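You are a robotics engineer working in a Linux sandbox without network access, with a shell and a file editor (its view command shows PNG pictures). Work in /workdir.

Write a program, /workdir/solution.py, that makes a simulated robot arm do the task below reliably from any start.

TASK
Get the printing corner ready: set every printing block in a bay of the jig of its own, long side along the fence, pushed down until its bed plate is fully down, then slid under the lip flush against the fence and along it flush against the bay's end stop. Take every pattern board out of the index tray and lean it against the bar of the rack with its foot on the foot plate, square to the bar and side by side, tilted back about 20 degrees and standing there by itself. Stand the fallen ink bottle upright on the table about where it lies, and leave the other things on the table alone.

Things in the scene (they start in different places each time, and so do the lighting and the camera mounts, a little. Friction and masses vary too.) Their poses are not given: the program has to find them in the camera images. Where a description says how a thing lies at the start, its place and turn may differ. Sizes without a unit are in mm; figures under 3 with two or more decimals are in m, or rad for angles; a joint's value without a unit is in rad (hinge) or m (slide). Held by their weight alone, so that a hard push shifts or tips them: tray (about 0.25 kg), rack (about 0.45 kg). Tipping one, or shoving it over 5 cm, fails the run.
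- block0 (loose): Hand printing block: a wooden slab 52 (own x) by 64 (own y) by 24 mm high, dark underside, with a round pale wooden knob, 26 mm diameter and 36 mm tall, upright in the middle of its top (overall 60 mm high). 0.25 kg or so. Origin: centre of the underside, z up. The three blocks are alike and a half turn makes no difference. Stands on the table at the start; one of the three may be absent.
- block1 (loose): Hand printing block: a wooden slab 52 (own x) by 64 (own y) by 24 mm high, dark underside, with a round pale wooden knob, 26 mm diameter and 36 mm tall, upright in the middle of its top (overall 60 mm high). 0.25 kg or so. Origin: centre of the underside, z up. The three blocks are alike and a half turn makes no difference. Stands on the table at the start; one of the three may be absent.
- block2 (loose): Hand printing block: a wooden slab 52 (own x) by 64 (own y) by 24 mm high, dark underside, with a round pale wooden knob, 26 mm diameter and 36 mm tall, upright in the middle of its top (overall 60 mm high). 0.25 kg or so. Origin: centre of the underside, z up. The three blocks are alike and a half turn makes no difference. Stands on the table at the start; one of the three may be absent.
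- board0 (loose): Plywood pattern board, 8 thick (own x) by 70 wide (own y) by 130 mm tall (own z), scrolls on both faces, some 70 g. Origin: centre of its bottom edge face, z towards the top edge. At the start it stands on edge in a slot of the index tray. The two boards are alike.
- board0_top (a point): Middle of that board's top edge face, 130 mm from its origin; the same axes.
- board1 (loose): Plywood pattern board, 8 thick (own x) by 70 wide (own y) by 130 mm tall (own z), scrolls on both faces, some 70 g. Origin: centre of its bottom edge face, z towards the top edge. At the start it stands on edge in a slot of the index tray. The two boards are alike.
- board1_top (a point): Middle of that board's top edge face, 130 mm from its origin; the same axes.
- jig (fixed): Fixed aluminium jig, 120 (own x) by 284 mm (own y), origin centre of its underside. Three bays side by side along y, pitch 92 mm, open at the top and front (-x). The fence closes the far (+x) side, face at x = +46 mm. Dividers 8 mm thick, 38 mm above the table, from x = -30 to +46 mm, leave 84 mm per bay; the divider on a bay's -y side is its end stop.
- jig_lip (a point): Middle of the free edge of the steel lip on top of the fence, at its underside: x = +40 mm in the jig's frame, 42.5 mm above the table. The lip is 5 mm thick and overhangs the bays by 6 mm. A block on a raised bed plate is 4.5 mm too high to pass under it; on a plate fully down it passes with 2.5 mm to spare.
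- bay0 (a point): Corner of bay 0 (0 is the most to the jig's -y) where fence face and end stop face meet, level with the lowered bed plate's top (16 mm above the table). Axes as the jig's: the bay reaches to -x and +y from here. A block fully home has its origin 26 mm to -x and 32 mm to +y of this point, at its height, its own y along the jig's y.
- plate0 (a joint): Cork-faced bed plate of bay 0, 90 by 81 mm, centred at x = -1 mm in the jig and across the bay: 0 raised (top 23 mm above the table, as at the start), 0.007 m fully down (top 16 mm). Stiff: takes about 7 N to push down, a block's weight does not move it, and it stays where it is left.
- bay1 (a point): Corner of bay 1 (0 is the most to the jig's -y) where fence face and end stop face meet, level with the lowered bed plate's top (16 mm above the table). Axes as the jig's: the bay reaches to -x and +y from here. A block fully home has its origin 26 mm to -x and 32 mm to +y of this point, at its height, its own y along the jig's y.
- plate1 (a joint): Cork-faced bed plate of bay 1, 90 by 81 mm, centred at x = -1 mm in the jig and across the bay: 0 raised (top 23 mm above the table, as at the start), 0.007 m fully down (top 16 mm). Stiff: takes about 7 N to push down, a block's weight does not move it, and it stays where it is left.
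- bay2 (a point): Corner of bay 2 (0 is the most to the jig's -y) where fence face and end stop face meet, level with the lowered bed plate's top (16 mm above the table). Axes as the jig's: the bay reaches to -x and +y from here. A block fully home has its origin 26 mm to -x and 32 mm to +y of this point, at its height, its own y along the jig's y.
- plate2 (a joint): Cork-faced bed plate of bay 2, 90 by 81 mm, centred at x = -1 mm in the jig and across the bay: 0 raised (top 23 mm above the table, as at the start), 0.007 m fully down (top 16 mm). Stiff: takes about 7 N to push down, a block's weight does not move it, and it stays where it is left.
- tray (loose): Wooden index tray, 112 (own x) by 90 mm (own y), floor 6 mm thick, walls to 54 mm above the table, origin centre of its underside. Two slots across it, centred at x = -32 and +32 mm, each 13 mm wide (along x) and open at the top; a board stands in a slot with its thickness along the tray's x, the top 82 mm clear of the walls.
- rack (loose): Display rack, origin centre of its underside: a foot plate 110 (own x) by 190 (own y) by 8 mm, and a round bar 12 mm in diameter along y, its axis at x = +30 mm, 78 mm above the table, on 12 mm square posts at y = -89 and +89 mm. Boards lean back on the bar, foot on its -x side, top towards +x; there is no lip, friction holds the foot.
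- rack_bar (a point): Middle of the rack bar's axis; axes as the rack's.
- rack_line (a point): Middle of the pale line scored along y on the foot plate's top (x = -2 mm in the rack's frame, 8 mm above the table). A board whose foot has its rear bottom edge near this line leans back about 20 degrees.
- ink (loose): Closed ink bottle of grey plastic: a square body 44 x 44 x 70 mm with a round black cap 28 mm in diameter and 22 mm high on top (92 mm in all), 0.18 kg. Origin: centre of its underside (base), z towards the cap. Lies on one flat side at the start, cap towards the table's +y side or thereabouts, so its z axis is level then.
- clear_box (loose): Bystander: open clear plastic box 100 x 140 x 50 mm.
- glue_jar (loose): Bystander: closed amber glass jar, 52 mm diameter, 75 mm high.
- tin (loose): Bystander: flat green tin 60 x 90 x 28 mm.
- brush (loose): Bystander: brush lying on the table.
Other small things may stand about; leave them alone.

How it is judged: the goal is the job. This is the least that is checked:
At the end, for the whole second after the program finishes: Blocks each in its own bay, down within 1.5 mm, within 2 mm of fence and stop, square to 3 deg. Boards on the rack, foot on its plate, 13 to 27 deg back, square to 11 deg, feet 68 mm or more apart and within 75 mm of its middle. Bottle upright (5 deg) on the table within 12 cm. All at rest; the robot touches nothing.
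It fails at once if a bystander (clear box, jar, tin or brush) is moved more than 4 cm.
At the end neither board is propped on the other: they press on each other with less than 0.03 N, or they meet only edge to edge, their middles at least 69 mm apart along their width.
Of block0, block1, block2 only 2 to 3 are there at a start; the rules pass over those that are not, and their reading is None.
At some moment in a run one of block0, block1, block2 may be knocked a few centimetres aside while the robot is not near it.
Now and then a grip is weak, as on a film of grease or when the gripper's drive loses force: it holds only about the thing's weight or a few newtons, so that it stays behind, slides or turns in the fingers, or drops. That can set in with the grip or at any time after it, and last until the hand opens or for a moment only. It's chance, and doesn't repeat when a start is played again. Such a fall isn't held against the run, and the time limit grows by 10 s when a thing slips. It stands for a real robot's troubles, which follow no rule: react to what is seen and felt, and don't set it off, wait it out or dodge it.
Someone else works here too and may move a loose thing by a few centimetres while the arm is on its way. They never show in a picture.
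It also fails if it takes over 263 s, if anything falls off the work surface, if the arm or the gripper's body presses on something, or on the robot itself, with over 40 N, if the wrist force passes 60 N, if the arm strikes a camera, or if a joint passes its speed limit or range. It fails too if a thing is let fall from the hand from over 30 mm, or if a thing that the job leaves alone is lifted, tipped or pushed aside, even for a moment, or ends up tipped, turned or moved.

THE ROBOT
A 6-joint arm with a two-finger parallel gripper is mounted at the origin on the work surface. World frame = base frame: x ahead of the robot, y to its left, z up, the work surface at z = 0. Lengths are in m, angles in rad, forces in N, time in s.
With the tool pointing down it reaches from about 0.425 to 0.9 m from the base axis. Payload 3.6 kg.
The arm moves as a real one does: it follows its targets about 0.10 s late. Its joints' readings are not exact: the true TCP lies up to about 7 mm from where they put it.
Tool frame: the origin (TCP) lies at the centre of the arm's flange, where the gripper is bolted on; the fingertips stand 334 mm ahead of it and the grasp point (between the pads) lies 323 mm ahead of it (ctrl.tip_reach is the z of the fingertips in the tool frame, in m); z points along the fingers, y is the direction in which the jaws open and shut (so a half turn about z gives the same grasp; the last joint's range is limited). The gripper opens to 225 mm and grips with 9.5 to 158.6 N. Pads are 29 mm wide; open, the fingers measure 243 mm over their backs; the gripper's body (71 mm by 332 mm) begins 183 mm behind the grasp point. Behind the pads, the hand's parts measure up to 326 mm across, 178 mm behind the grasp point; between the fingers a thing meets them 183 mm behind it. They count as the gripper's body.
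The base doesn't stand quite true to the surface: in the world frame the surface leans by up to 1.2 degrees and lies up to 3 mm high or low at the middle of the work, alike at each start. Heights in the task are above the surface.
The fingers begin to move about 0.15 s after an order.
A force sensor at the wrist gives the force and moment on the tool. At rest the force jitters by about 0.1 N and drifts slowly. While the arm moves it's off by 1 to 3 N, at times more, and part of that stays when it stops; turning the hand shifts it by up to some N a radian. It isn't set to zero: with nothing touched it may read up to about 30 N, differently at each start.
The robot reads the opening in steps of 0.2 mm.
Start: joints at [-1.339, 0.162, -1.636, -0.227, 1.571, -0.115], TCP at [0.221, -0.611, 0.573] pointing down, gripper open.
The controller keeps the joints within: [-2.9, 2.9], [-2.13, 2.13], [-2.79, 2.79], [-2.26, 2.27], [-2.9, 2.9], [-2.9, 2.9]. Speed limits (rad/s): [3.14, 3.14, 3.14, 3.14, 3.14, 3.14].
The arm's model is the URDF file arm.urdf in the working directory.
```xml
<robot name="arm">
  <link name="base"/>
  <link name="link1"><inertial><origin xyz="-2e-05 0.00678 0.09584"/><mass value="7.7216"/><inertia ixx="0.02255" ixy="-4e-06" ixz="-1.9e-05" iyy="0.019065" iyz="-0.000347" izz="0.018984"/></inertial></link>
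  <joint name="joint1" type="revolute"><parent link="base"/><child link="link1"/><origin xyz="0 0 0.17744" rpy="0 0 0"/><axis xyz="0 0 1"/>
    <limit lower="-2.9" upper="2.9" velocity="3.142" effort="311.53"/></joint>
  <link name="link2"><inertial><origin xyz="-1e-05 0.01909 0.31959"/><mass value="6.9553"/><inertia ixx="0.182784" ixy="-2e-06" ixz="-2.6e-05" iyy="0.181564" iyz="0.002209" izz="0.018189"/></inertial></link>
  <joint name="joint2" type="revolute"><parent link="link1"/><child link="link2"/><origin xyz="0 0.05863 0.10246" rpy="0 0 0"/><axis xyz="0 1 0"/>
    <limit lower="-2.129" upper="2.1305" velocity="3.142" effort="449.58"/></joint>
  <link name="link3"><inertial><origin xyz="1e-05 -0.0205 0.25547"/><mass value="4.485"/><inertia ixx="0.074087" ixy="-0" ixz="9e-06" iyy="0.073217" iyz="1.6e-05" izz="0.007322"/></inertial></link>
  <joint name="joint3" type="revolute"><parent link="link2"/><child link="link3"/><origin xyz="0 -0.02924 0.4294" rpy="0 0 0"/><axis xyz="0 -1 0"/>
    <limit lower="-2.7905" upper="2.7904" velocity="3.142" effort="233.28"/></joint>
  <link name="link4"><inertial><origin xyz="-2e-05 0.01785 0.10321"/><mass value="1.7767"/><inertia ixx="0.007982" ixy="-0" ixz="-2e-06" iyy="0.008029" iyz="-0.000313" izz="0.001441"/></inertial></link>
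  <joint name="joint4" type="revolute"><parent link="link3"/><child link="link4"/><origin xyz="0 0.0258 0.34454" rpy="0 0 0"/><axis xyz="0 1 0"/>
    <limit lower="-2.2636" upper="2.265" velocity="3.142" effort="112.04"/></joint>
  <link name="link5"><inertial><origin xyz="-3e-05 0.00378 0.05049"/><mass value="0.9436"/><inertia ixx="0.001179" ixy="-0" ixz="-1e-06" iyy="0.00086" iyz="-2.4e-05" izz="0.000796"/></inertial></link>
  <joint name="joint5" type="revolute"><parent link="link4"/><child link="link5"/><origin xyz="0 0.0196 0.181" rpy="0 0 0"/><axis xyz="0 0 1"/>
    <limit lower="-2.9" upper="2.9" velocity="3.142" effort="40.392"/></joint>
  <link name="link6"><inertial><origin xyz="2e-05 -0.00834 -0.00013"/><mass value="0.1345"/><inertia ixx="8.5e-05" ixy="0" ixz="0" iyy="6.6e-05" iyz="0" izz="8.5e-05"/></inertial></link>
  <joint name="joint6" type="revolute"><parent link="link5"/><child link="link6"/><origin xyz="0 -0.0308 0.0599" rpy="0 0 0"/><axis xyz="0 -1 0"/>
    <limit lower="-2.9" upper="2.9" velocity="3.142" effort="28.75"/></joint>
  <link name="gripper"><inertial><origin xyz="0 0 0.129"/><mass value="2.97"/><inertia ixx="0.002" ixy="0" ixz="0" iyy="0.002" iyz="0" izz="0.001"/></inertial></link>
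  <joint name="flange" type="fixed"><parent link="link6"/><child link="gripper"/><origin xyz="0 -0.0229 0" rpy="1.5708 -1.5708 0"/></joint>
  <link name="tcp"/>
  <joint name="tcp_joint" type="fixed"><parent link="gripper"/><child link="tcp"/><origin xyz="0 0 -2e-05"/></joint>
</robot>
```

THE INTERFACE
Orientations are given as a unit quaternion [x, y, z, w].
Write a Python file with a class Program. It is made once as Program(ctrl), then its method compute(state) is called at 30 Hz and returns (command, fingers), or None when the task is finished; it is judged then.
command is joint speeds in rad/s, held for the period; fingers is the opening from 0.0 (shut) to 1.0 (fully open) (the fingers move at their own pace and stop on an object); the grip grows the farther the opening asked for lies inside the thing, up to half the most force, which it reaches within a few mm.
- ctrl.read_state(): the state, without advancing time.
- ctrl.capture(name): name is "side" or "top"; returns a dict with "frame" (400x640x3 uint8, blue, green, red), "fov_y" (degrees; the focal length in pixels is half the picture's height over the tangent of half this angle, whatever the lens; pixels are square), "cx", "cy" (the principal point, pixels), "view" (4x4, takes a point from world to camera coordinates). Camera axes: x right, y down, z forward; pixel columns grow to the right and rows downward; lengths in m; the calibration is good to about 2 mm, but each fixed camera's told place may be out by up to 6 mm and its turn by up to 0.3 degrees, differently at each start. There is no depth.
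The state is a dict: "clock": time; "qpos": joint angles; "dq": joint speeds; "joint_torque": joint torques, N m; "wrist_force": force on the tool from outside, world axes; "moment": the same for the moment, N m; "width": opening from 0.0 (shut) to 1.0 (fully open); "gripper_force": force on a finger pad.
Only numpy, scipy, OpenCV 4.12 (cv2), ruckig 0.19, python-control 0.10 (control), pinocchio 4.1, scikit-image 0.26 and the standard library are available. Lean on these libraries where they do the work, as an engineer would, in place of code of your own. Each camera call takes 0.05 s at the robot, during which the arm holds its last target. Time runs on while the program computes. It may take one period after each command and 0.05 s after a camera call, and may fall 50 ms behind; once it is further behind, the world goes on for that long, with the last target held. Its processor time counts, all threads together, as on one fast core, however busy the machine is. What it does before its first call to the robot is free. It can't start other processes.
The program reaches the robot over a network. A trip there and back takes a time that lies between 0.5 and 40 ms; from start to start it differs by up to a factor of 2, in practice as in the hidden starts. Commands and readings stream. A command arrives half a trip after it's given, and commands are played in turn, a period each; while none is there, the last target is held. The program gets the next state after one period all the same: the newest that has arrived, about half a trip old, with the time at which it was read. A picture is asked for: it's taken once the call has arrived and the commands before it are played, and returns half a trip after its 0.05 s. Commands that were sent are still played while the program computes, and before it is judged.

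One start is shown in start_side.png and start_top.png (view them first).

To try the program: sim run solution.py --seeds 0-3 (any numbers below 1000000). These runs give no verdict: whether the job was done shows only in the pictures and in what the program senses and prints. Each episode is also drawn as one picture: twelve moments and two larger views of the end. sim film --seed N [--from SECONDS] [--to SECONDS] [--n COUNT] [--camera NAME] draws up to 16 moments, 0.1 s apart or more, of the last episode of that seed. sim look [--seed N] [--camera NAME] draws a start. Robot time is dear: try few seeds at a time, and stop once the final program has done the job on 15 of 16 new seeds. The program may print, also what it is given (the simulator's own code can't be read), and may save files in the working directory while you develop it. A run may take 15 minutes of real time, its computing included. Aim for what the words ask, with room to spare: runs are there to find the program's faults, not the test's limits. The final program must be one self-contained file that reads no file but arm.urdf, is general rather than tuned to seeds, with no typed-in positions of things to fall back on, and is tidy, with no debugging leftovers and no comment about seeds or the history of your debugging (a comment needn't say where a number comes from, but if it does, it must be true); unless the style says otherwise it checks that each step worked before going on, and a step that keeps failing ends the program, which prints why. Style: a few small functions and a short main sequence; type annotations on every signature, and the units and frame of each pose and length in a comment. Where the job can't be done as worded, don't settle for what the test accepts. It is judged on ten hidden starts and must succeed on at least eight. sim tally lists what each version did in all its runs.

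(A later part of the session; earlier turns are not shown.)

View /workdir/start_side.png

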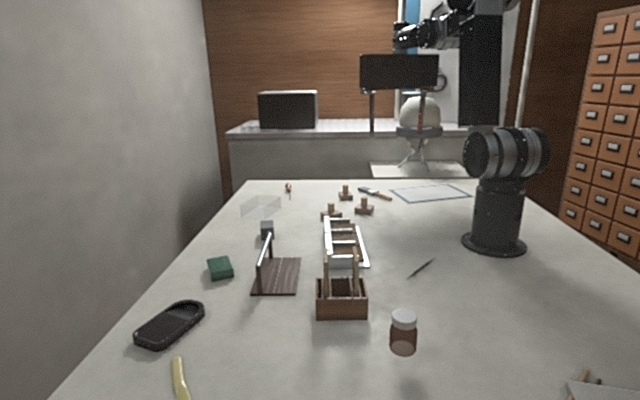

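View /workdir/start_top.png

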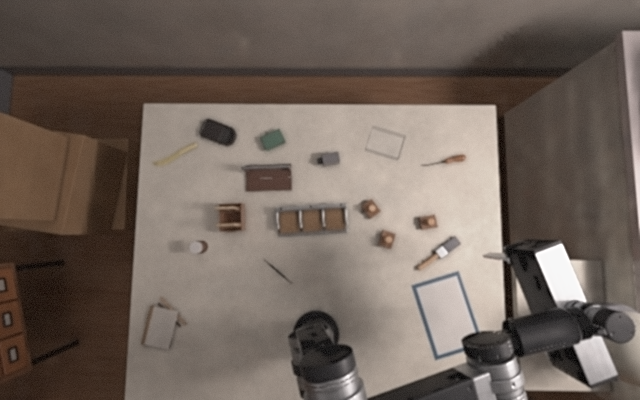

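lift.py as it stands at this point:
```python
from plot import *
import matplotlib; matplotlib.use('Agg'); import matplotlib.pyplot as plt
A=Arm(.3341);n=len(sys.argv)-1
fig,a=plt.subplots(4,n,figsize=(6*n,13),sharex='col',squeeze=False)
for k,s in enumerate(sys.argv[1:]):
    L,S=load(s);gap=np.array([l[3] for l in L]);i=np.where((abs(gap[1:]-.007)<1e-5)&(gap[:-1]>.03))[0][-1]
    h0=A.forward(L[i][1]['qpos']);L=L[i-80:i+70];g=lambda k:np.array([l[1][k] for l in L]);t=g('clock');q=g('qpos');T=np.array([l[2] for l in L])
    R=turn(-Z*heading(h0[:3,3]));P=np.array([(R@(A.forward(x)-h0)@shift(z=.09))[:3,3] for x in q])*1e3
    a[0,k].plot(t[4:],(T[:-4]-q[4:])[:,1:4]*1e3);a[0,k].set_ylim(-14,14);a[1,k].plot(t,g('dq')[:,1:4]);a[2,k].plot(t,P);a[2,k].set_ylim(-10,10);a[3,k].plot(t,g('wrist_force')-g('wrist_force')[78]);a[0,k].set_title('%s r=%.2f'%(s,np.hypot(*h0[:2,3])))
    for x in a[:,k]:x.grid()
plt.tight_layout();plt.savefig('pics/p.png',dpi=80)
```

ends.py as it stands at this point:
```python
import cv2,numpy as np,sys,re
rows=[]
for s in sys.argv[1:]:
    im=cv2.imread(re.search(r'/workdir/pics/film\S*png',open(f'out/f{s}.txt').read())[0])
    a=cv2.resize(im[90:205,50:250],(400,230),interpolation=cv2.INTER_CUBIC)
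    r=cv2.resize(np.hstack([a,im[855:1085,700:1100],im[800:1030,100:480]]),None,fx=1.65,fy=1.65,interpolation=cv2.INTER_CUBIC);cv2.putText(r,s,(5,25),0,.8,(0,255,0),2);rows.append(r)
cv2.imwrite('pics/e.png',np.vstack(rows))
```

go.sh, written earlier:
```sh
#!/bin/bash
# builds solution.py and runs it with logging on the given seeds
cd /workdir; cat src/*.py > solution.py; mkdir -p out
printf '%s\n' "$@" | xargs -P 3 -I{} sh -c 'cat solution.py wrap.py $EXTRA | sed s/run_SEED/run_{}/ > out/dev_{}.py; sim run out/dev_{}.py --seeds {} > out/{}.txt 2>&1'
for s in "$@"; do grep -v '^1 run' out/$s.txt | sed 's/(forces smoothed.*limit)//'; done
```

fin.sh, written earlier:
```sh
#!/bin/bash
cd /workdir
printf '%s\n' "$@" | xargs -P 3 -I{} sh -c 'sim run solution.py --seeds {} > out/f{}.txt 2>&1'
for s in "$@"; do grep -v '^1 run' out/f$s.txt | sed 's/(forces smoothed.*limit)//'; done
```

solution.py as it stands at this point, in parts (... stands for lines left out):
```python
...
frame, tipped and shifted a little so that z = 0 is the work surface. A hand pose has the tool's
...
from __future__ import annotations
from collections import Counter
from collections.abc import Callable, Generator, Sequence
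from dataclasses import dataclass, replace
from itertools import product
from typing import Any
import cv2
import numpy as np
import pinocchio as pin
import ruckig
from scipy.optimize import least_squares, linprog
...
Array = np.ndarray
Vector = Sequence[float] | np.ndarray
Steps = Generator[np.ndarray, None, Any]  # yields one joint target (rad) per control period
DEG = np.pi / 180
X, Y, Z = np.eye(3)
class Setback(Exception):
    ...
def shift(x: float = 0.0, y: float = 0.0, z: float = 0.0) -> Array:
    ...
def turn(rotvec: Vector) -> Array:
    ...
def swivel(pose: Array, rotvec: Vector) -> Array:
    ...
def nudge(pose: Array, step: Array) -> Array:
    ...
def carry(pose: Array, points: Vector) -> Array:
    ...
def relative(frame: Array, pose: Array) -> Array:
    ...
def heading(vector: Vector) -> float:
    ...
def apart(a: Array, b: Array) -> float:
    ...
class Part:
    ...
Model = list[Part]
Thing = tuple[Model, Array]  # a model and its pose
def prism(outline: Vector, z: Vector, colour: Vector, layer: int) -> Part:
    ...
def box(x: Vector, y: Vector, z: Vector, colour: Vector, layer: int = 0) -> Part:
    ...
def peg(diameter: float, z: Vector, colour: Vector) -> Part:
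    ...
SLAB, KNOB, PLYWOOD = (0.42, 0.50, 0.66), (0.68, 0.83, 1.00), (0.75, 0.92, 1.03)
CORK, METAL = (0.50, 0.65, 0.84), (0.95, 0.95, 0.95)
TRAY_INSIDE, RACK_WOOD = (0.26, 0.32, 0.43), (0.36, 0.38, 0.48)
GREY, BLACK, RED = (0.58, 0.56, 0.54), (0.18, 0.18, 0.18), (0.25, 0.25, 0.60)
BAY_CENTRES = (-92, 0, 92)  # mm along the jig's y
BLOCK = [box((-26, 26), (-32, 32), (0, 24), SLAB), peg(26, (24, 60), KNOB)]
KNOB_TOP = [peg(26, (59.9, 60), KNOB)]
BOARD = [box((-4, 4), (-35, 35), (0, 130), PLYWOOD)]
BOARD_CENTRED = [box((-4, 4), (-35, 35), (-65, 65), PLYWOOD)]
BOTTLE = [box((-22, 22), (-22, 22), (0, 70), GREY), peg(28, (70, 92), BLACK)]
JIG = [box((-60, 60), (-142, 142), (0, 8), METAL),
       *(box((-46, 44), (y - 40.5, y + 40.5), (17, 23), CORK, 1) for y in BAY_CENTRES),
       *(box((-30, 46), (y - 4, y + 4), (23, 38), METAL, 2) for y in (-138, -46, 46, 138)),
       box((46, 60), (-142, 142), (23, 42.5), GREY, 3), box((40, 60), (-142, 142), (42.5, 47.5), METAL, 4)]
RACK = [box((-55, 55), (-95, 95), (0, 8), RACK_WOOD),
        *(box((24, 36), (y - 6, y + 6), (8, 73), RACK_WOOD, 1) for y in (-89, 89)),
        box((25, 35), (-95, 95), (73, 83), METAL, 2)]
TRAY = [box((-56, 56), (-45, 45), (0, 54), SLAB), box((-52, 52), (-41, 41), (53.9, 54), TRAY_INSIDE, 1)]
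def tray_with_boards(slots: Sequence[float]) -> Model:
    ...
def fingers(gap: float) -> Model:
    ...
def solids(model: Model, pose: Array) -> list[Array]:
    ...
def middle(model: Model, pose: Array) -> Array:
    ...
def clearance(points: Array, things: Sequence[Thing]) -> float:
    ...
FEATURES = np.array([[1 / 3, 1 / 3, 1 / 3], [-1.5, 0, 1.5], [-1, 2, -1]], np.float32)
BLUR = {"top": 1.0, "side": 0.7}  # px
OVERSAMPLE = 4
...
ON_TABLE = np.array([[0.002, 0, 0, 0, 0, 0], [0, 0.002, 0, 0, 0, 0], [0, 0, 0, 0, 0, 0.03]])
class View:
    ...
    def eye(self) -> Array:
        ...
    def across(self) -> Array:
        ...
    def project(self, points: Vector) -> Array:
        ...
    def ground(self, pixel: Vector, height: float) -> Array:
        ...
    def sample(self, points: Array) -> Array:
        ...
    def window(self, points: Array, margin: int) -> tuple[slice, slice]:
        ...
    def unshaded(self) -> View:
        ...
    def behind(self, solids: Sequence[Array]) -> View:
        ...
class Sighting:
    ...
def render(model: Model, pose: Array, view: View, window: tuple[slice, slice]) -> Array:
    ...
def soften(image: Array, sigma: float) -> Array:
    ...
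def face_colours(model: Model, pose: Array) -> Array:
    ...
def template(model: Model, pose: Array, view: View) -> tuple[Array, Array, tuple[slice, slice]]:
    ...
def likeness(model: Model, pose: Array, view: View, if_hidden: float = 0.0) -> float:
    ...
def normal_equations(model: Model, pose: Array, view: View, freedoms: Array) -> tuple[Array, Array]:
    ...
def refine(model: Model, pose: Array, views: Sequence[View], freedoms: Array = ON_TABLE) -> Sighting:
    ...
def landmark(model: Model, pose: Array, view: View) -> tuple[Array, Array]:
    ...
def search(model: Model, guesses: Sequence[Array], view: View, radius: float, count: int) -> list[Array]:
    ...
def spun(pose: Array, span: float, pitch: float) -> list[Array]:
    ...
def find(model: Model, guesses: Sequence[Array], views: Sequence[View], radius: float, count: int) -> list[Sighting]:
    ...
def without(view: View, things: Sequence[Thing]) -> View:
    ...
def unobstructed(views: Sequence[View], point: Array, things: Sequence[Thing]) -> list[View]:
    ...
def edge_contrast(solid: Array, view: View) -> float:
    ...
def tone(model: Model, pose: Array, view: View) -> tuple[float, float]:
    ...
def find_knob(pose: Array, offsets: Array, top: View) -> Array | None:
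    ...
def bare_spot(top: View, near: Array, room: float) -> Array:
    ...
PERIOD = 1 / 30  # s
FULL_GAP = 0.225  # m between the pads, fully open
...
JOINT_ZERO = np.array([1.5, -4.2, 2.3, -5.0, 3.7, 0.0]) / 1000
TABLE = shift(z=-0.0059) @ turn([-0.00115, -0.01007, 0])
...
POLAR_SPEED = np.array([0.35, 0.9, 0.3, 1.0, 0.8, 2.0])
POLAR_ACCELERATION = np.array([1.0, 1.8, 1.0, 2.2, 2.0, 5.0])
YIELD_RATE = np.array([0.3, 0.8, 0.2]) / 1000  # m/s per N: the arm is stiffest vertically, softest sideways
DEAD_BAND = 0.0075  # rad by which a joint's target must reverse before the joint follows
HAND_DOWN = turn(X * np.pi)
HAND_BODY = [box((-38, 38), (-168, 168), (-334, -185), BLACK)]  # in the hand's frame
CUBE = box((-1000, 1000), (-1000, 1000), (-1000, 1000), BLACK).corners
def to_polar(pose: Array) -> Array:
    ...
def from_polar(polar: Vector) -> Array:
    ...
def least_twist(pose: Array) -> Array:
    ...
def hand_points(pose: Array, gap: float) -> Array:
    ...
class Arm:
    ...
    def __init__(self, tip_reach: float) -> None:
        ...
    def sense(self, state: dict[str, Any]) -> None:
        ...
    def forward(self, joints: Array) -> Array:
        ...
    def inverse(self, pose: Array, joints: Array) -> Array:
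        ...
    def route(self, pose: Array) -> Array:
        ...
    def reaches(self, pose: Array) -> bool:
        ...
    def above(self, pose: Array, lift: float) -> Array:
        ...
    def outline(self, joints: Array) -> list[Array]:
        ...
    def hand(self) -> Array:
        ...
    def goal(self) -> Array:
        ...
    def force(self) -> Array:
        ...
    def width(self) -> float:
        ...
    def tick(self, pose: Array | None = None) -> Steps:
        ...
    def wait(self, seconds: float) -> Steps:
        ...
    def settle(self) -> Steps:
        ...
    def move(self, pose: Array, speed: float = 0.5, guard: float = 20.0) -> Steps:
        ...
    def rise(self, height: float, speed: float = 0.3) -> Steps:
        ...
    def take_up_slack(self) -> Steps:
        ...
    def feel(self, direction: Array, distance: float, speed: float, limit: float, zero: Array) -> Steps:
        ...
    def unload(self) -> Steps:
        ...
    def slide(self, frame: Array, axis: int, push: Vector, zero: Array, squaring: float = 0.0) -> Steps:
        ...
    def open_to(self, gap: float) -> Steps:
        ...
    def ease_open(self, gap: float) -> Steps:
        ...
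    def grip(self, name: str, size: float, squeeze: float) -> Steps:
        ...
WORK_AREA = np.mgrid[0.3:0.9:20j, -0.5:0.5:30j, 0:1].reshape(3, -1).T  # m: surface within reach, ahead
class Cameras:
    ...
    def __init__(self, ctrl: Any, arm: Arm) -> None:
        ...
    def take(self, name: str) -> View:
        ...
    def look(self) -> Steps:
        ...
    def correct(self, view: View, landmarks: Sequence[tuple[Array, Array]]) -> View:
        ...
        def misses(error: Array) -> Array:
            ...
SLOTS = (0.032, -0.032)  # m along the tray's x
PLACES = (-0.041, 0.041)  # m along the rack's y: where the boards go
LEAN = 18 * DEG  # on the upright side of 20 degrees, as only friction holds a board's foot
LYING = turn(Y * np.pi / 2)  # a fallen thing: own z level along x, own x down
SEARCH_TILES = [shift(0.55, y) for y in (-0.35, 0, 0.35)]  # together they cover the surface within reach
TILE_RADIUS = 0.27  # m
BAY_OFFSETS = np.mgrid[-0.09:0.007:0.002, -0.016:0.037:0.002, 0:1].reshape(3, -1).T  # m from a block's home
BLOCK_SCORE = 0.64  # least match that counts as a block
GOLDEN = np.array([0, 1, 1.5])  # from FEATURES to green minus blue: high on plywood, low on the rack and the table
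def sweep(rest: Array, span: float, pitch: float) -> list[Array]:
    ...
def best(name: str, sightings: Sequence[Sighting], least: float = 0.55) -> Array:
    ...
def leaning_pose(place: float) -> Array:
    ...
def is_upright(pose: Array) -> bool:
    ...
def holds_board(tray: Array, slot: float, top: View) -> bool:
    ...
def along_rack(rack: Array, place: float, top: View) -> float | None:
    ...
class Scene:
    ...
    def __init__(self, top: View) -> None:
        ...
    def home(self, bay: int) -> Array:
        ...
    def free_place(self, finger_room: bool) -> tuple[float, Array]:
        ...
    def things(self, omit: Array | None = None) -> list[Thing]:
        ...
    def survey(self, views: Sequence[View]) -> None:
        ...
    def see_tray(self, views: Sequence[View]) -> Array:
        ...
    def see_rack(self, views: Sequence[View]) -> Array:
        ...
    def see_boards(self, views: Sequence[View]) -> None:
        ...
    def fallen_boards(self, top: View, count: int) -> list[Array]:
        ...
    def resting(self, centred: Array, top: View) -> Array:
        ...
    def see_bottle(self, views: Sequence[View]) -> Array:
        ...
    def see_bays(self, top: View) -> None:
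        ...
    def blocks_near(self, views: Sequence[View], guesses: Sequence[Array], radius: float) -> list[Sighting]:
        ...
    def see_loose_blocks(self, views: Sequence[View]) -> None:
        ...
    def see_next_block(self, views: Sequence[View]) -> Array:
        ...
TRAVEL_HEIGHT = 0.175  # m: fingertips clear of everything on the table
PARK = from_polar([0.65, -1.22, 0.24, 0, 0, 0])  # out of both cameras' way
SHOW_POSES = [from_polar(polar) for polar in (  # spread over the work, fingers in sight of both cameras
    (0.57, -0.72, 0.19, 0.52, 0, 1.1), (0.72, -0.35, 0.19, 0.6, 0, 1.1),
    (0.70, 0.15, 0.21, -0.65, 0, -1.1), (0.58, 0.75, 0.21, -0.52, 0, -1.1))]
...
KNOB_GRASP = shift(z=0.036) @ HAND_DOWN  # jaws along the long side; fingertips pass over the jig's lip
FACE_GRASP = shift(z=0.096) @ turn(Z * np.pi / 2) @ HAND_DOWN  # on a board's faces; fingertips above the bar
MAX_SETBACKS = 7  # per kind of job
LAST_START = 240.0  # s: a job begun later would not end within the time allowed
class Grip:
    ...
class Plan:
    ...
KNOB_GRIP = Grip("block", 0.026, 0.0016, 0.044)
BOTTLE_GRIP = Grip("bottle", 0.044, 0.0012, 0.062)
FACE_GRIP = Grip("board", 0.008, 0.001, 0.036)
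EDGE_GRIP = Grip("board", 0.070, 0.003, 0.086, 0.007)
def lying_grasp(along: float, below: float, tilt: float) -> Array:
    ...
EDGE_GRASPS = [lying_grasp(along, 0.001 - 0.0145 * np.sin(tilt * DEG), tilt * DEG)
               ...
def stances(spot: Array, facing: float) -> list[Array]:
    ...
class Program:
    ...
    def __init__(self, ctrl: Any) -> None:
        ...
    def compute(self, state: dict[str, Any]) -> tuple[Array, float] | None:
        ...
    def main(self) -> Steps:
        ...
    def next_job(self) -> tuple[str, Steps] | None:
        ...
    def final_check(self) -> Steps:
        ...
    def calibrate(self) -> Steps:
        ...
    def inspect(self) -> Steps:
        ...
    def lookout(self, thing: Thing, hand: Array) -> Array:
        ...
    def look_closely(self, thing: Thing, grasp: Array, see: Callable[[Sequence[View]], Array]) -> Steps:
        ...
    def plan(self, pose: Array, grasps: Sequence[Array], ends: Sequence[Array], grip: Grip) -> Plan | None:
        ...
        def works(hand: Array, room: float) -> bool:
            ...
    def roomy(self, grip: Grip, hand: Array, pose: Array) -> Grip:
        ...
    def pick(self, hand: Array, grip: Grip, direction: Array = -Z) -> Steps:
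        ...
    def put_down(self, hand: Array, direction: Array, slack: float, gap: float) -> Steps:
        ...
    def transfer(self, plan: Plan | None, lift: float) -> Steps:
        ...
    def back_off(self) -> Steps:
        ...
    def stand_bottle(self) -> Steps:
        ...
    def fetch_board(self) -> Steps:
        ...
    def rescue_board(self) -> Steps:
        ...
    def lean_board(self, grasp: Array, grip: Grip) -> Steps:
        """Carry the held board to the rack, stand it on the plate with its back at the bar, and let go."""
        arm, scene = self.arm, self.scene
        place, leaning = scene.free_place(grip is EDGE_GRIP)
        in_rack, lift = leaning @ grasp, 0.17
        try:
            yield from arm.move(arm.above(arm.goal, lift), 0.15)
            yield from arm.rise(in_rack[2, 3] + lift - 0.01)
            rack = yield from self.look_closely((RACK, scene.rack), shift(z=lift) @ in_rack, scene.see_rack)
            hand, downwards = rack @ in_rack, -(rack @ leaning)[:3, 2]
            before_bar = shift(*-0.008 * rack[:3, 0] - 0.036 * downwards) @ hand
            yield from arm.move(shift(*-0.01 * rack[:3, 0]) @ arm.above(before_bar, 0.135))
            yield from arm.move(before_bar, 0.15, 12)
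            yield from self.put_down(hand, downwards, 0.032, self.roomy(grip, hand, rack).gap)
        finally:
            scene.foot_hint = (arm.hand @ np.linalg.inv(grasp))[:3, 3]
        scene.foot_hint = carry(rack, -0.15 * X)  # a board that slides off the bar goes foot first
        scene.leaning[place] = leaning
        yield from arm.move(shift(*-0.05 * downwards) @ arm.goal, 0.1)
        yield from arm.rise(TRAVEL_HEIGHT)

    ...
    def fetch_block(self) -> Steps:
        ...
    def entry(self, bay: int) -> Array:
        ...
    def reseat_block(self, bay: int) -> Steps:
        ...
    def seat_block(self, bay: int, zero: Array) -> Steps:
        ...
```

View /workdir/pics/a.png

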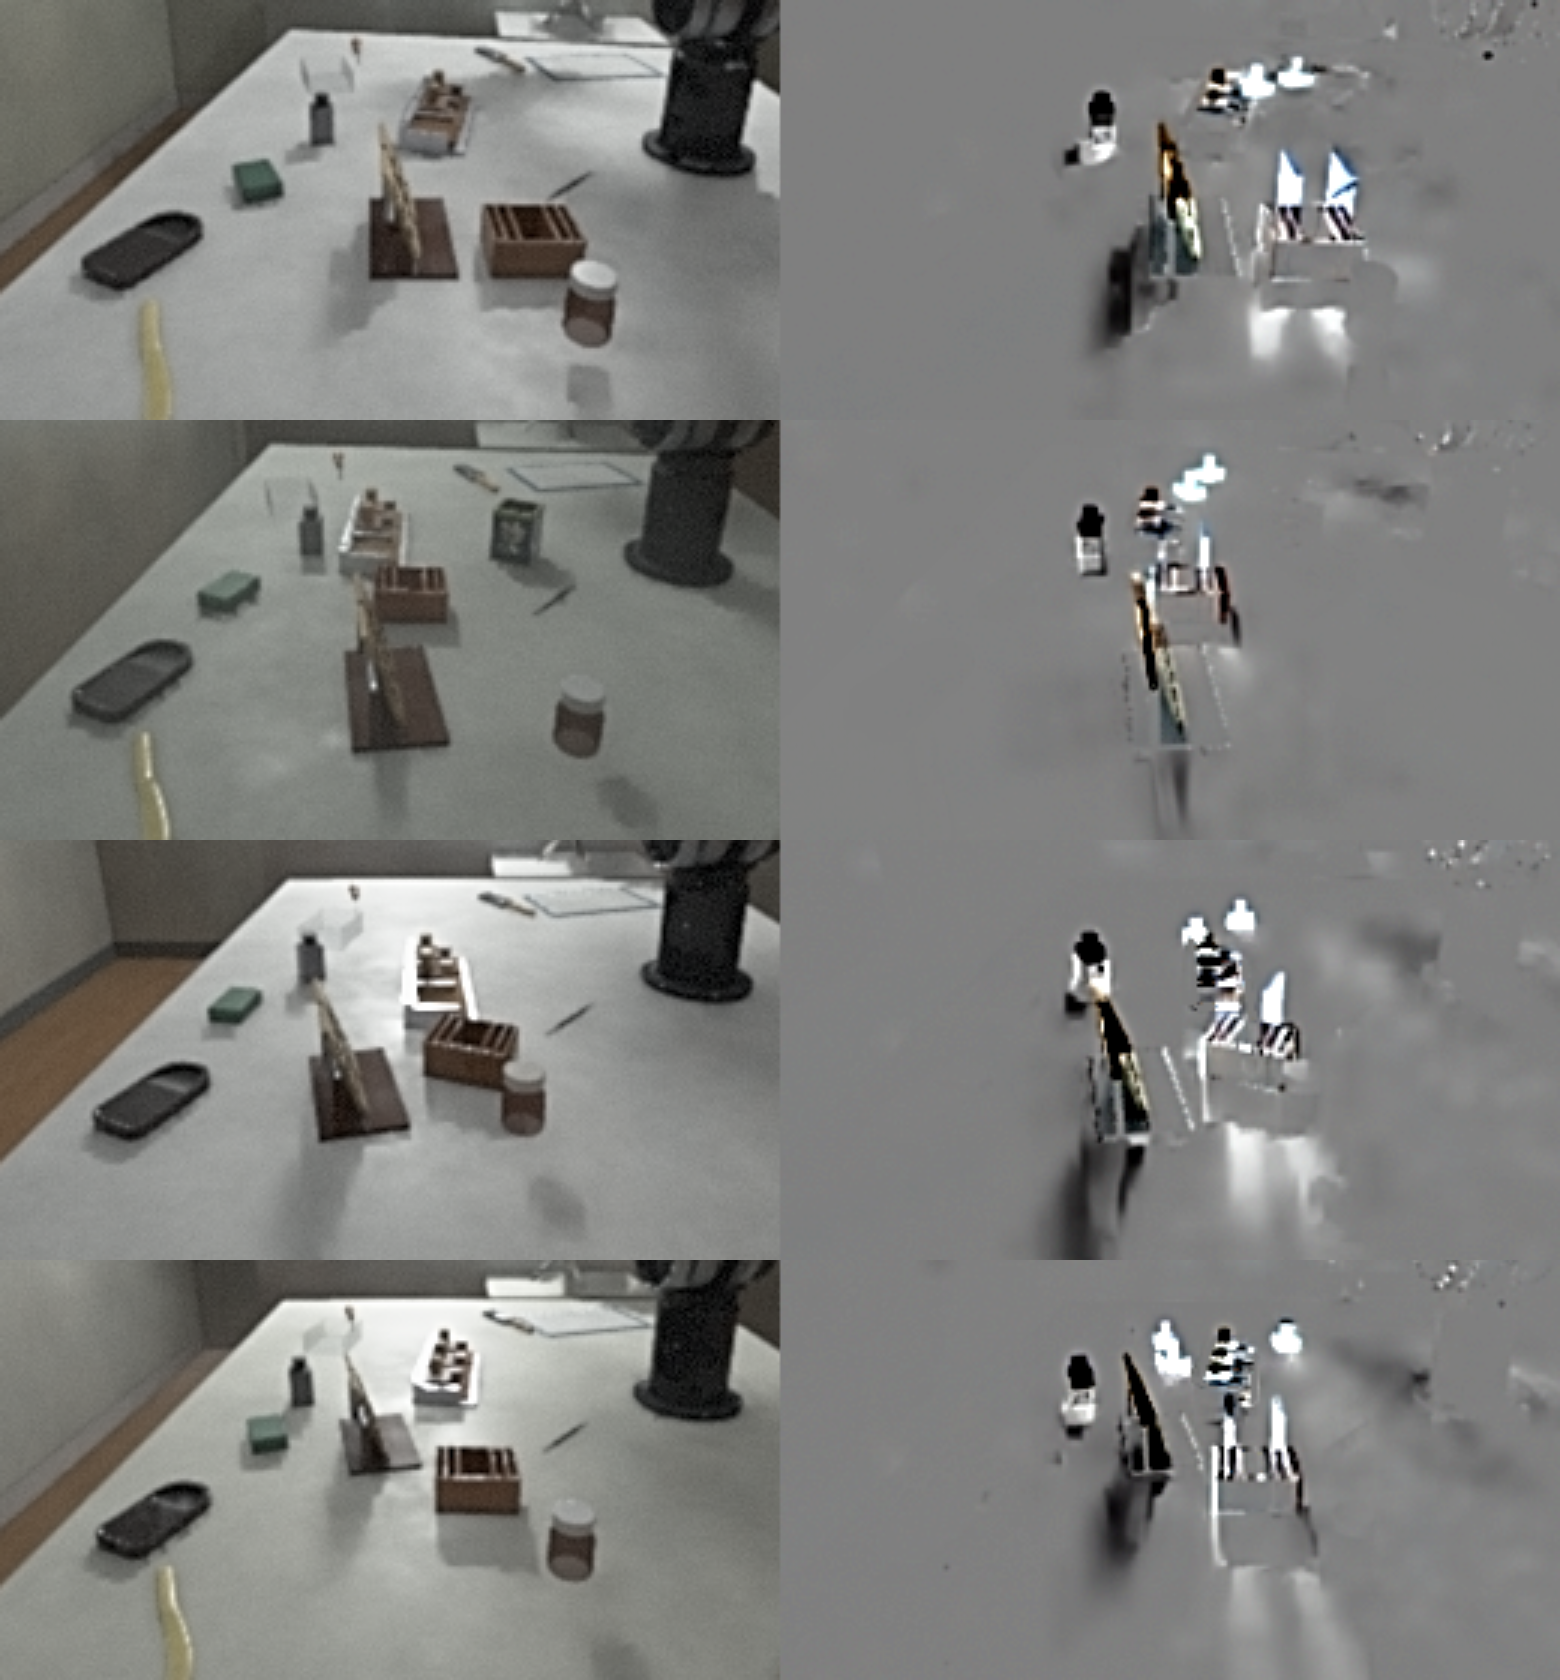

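```bash
cd /workdir && cat > x_stop.py <<'E'

def _fb(self):
    yield from self.inspect(); self.finished = True
_P.fetch_block = _fb
_st = Scene.see_tray
def _see(s, v):
    p = _st(s, v); print('tray', (p[:2, 3] * 1e3).round(1), round(heading(p[:3, 0]) / DEG, 1), 'top only', (refine(tray_with_boards(s.slots), p, v[:1]).pose[:2, 3] * 1e3).round(1)); return p
Scene.see_tray = _see
E
EXTRA=x_stop.py ./go.sh 201 203 23 | grep -v landed; sim tally | tail -4; python lift.py 201 203 23
```

View /workdir/pics/p.png

```text
seed 201: ran (79.86 s, 3.63 s of it while the program computed)
  peaks : {'wrist_N': 6.29, 'joint_speed': 0.67}; upsets: ['block1 knocked at 10.1 s']
  printed:
    [7.8] tray [490. 207.] 3.7 top only [488.9 201.1]
    [27.1] tray [489.5 203.8] 3.6 top only [488.8 200.9]
    [45.8] tray [489.5 204. ] 3.4 top only [489.1 200.8]
    [50.0] Setback with the board: the board slipped out of the hand.
    [53.5] tray [489.7 204.2] 3.2 top only [489.2 201.1]
    [53.5] survey: bottle up True | slots [-0.032] strays 0 lean [([-4.0, -46.0], [-0.0, 19.8])] | loose 2 bays {}
    [57.2] tray [490.  204.1] 3.3 top only [489.  200.8]
    [77.7] tray [489.3 204.6] 3.6 top only [489.  201.1]
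    [77.7] survey: bottle up True | slots [] strays 0 lean [([-3.0, 35.0], [-0.0, 19.1]), ([-2.0, -47.0], [-0.0, 18.8])] | loose 2 bays {}
    [77.7] Done: 2 blocks home, both boards on the rack, bottle upright.
seed 201 drawn, picture: /workdir/pics/film_110_201.png
seed 203: ran (68.39 s, 3.08 s of it while the program computed)
  peaks : {'wrist_N': 6.72, 'joint_speed': 0.67}; upsets: ['block0 was moved 23 mm at 2.8 s', 'block2 knocked at 13.7 s']
  printed:
    [7.8] tray [403.6 343.2] 0.7 top only [401.7 335.7]
    [27.5] tray [403.5 341.4] 0.3 top only [401.8 335.7]
    [46.4] tray [403.7 341.3] 0.3 top only [402.  335.7]
    [66.2] tray [403.8 341.5] 0.8 top only [401.9 334.8]
    [66.2] survey: bottle up True | slots [] strays 0 lean [([-4.0, 37.0], [0.0, 18.4]), ([-4.0, -45.0], [-0.0, 20.1])] | loose 3 bays {}
    [66.2] Done: 3 blocks home, both boards on the rack, bottle upright.
seed 203 drawn, picture: /workdir/pics/film_109_203.png
seed 23: ran (70.26 s, 3.23 s of it while the program computed)
  peaks : {'wrist_N': 7.14, 'joint_speed': 0.67}; upsets: ['block0 was moved 27 mm at 1.3 s', 'block2 knocked at 31.8 s']
  printed:
    [7.8] tray [339.2 354.3] 15.6 top only [338.8 351.6]
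    [29.0] tray [339.  353.2] 15.4 top only [338.8 351.2]
    [47.4] tray [339.3 353.8] 16.3 top only [339.2 351.6]
    [68.0] tray [338.9 353.6] 16.6 top only [339.1 351.7]
    [68.0] survey: bottle up True | slots [] strays 0 lean [([-5.0, 40.0], [0.0, 20.1]), ([-4.0, -47.0], [-0.0, 19.8])] | loose 3 bays {}
    [68.0] Done: 3 blocks home, both boards on the rack, bottle upright.
seed 23 drawn, picture: /workdir/pics/film_111_23.png
version 65, out/dev_203.py: 1 runs, on seeds 203; peak wrist force 7 N, highest fall 0 mm, largest shift of a thing to be left alone 1 mm
version 66, out/dev_23.py: 1 runs, on seeds 23; peak wrist force 7 N, highest fall 0 mm, largest shift of a thing to be left alone 0 mm
version 67, out/dev_201.py: 1 runs, on seeds 201; peak wrist force 6 N, highest fall 0 mm, largest shift of a thing to be left alone 0 mm
The program as it stands hasn't run.
```

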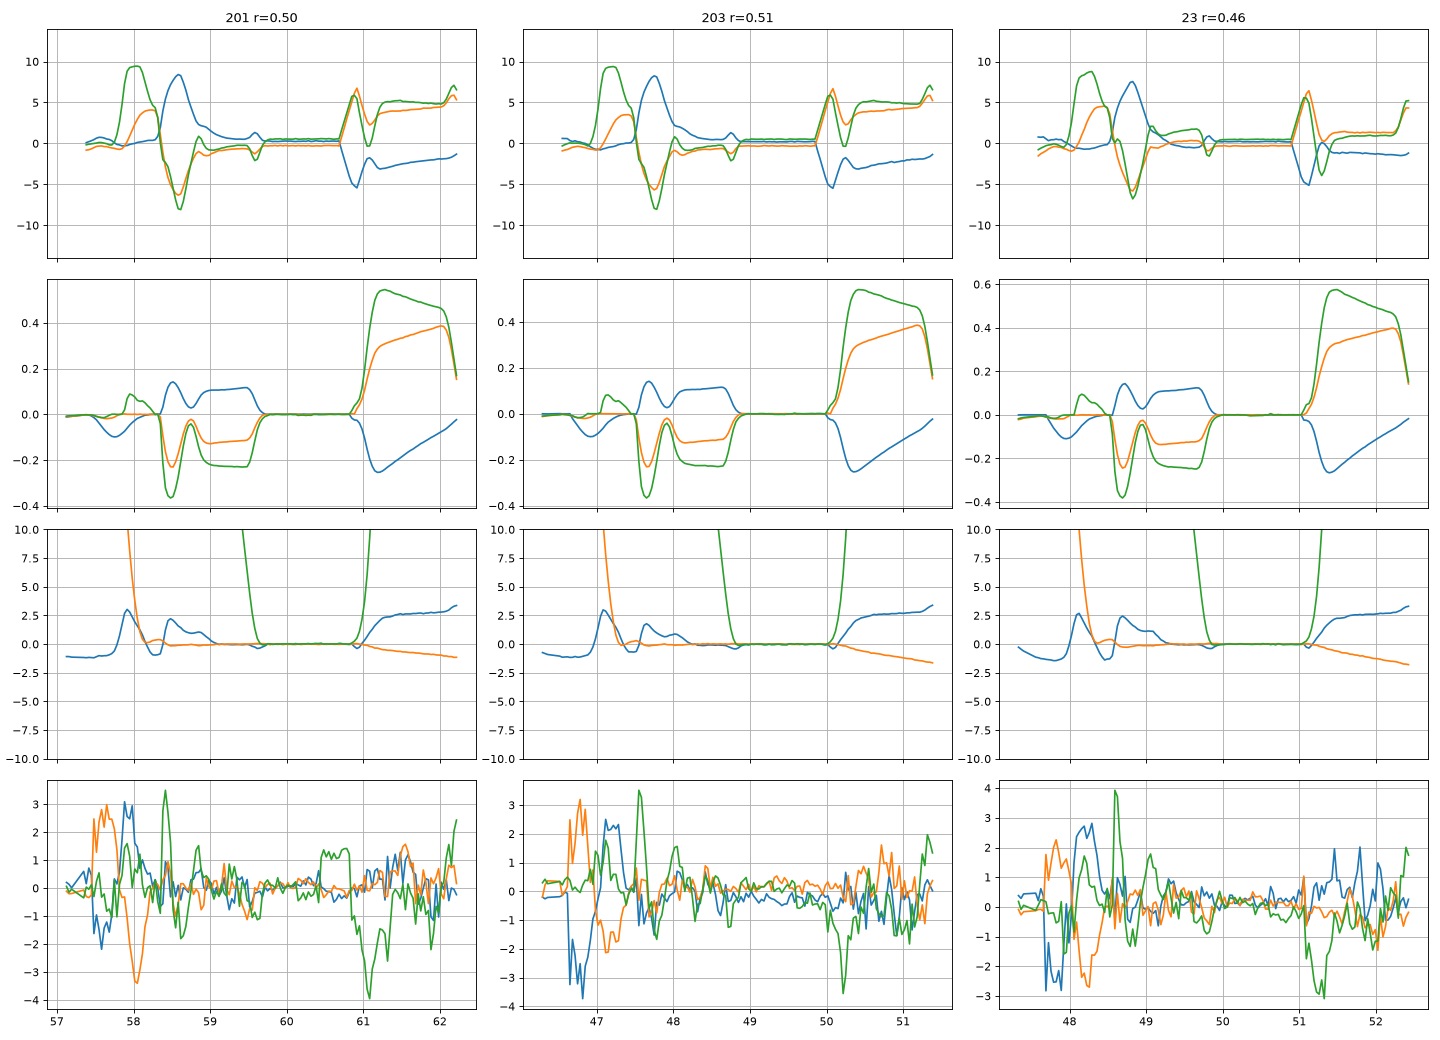

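```bash
cd /workdir && sed -i 's/arm.move(arm.above(arm.goal, lift), 0.15)/arm.move(arm.above(arm.goal, lift), 0.11)/' src/f_task.py && cat src/*.py > solution.py && diff out/v64.py solution.py; md5sum solution.py; awk 'length>120' solution.py; ./fin.sh 220 221 222 223; python ends.py 220 221 222 223; sim tally | tail -1
```

View /workdir/pics/e.png

```text
461a462
> DEAD_BAND = 0.0075  # rad by which a joint's target must reverse before the joint follows
634a636,640
>     def take_up_slack(self) -> Steps:
>         """After coming down, wind the joints through their dead band, so that a lift starts without a side kick."""
>         upwards = self.inverse(shift(z=0.03) @ self.goal, self.target) - self.target
>         yield from np.linspace(self.target, self.target + np.clip(upwards, -DEAD_BAND, DEAD_BAND), 8)
> 
1280a1287
>         yield from self.arm.take_up_slack()
1311c1318
<             yield from arm.move(arm.above(arm.goal, lift), 0.15)
---
>             yield from arm.move(arm.above(arm.goal, lift), 0.11)
fdb41cfcaf3fa9dfcacb8eb0114fd846  solution.py
seed 220: ran (141.95 s, 4.1 s of it while the program computed)
  peaks : {'wrist_N': 29.87, 'joint_speed': 0.69}; upsets: ['block2 knocked at 7.7 s']
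  printed:
    Setback with the block: the block slipped out of the hand.
    Done: 3 blocks home, both boards on the rack, bottle upright.
seed 220 drawn, picture: /workdir/pics/film_112_220.png
seed 221: ran (111.08 s, 3.07 s of it while the program computed)
  peaks : {'wrist_N': 32.41, 'joint_speed': 0.69}; upsets: ['block0 was moved 17 mm at 1.3 s']
  printed:
    Done: 2 blocks home, both boards on the rack, bottle upright.
seed 221 drawn, picture: /workdir/pics/film_114_221.png
seed 222: ran (135.28 s, 3.18 s of it while the program computed)
  peaks : {'wrist_N': 33.04, 'joint_speed': 0.67}; upsets: ['block0 knocked at 31.2 s', 'block0 was moved 31 mm at 88.9 s']
  printed:
    Done: 3 blocks home, both boards on the rack, bottle upright.
seed 222 drawn, picture: /workdir/pics/film_113_222.png
seed 223: ran (134.49 s, 2.97 s of it while the program computed)
  peaks : {'wrist_N': 33.66, 'joint_speed': 0.69}; upsets: ['block0 was moved 23 mm at 1.3 s', 'block0 knocked at 34.3 s']
  printed:
    Done: 3 blocks home, both boards on the rack, bottle upright.
seed 223 drawn, picture: /workdir/pics/film_115_223.png
version 68, solution.py as it stands: 4 runs, on seeds 220-223; peak wrist force 34 N, highest fall 0 mm, largest shift of a thing to be left alone 1 mm
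```

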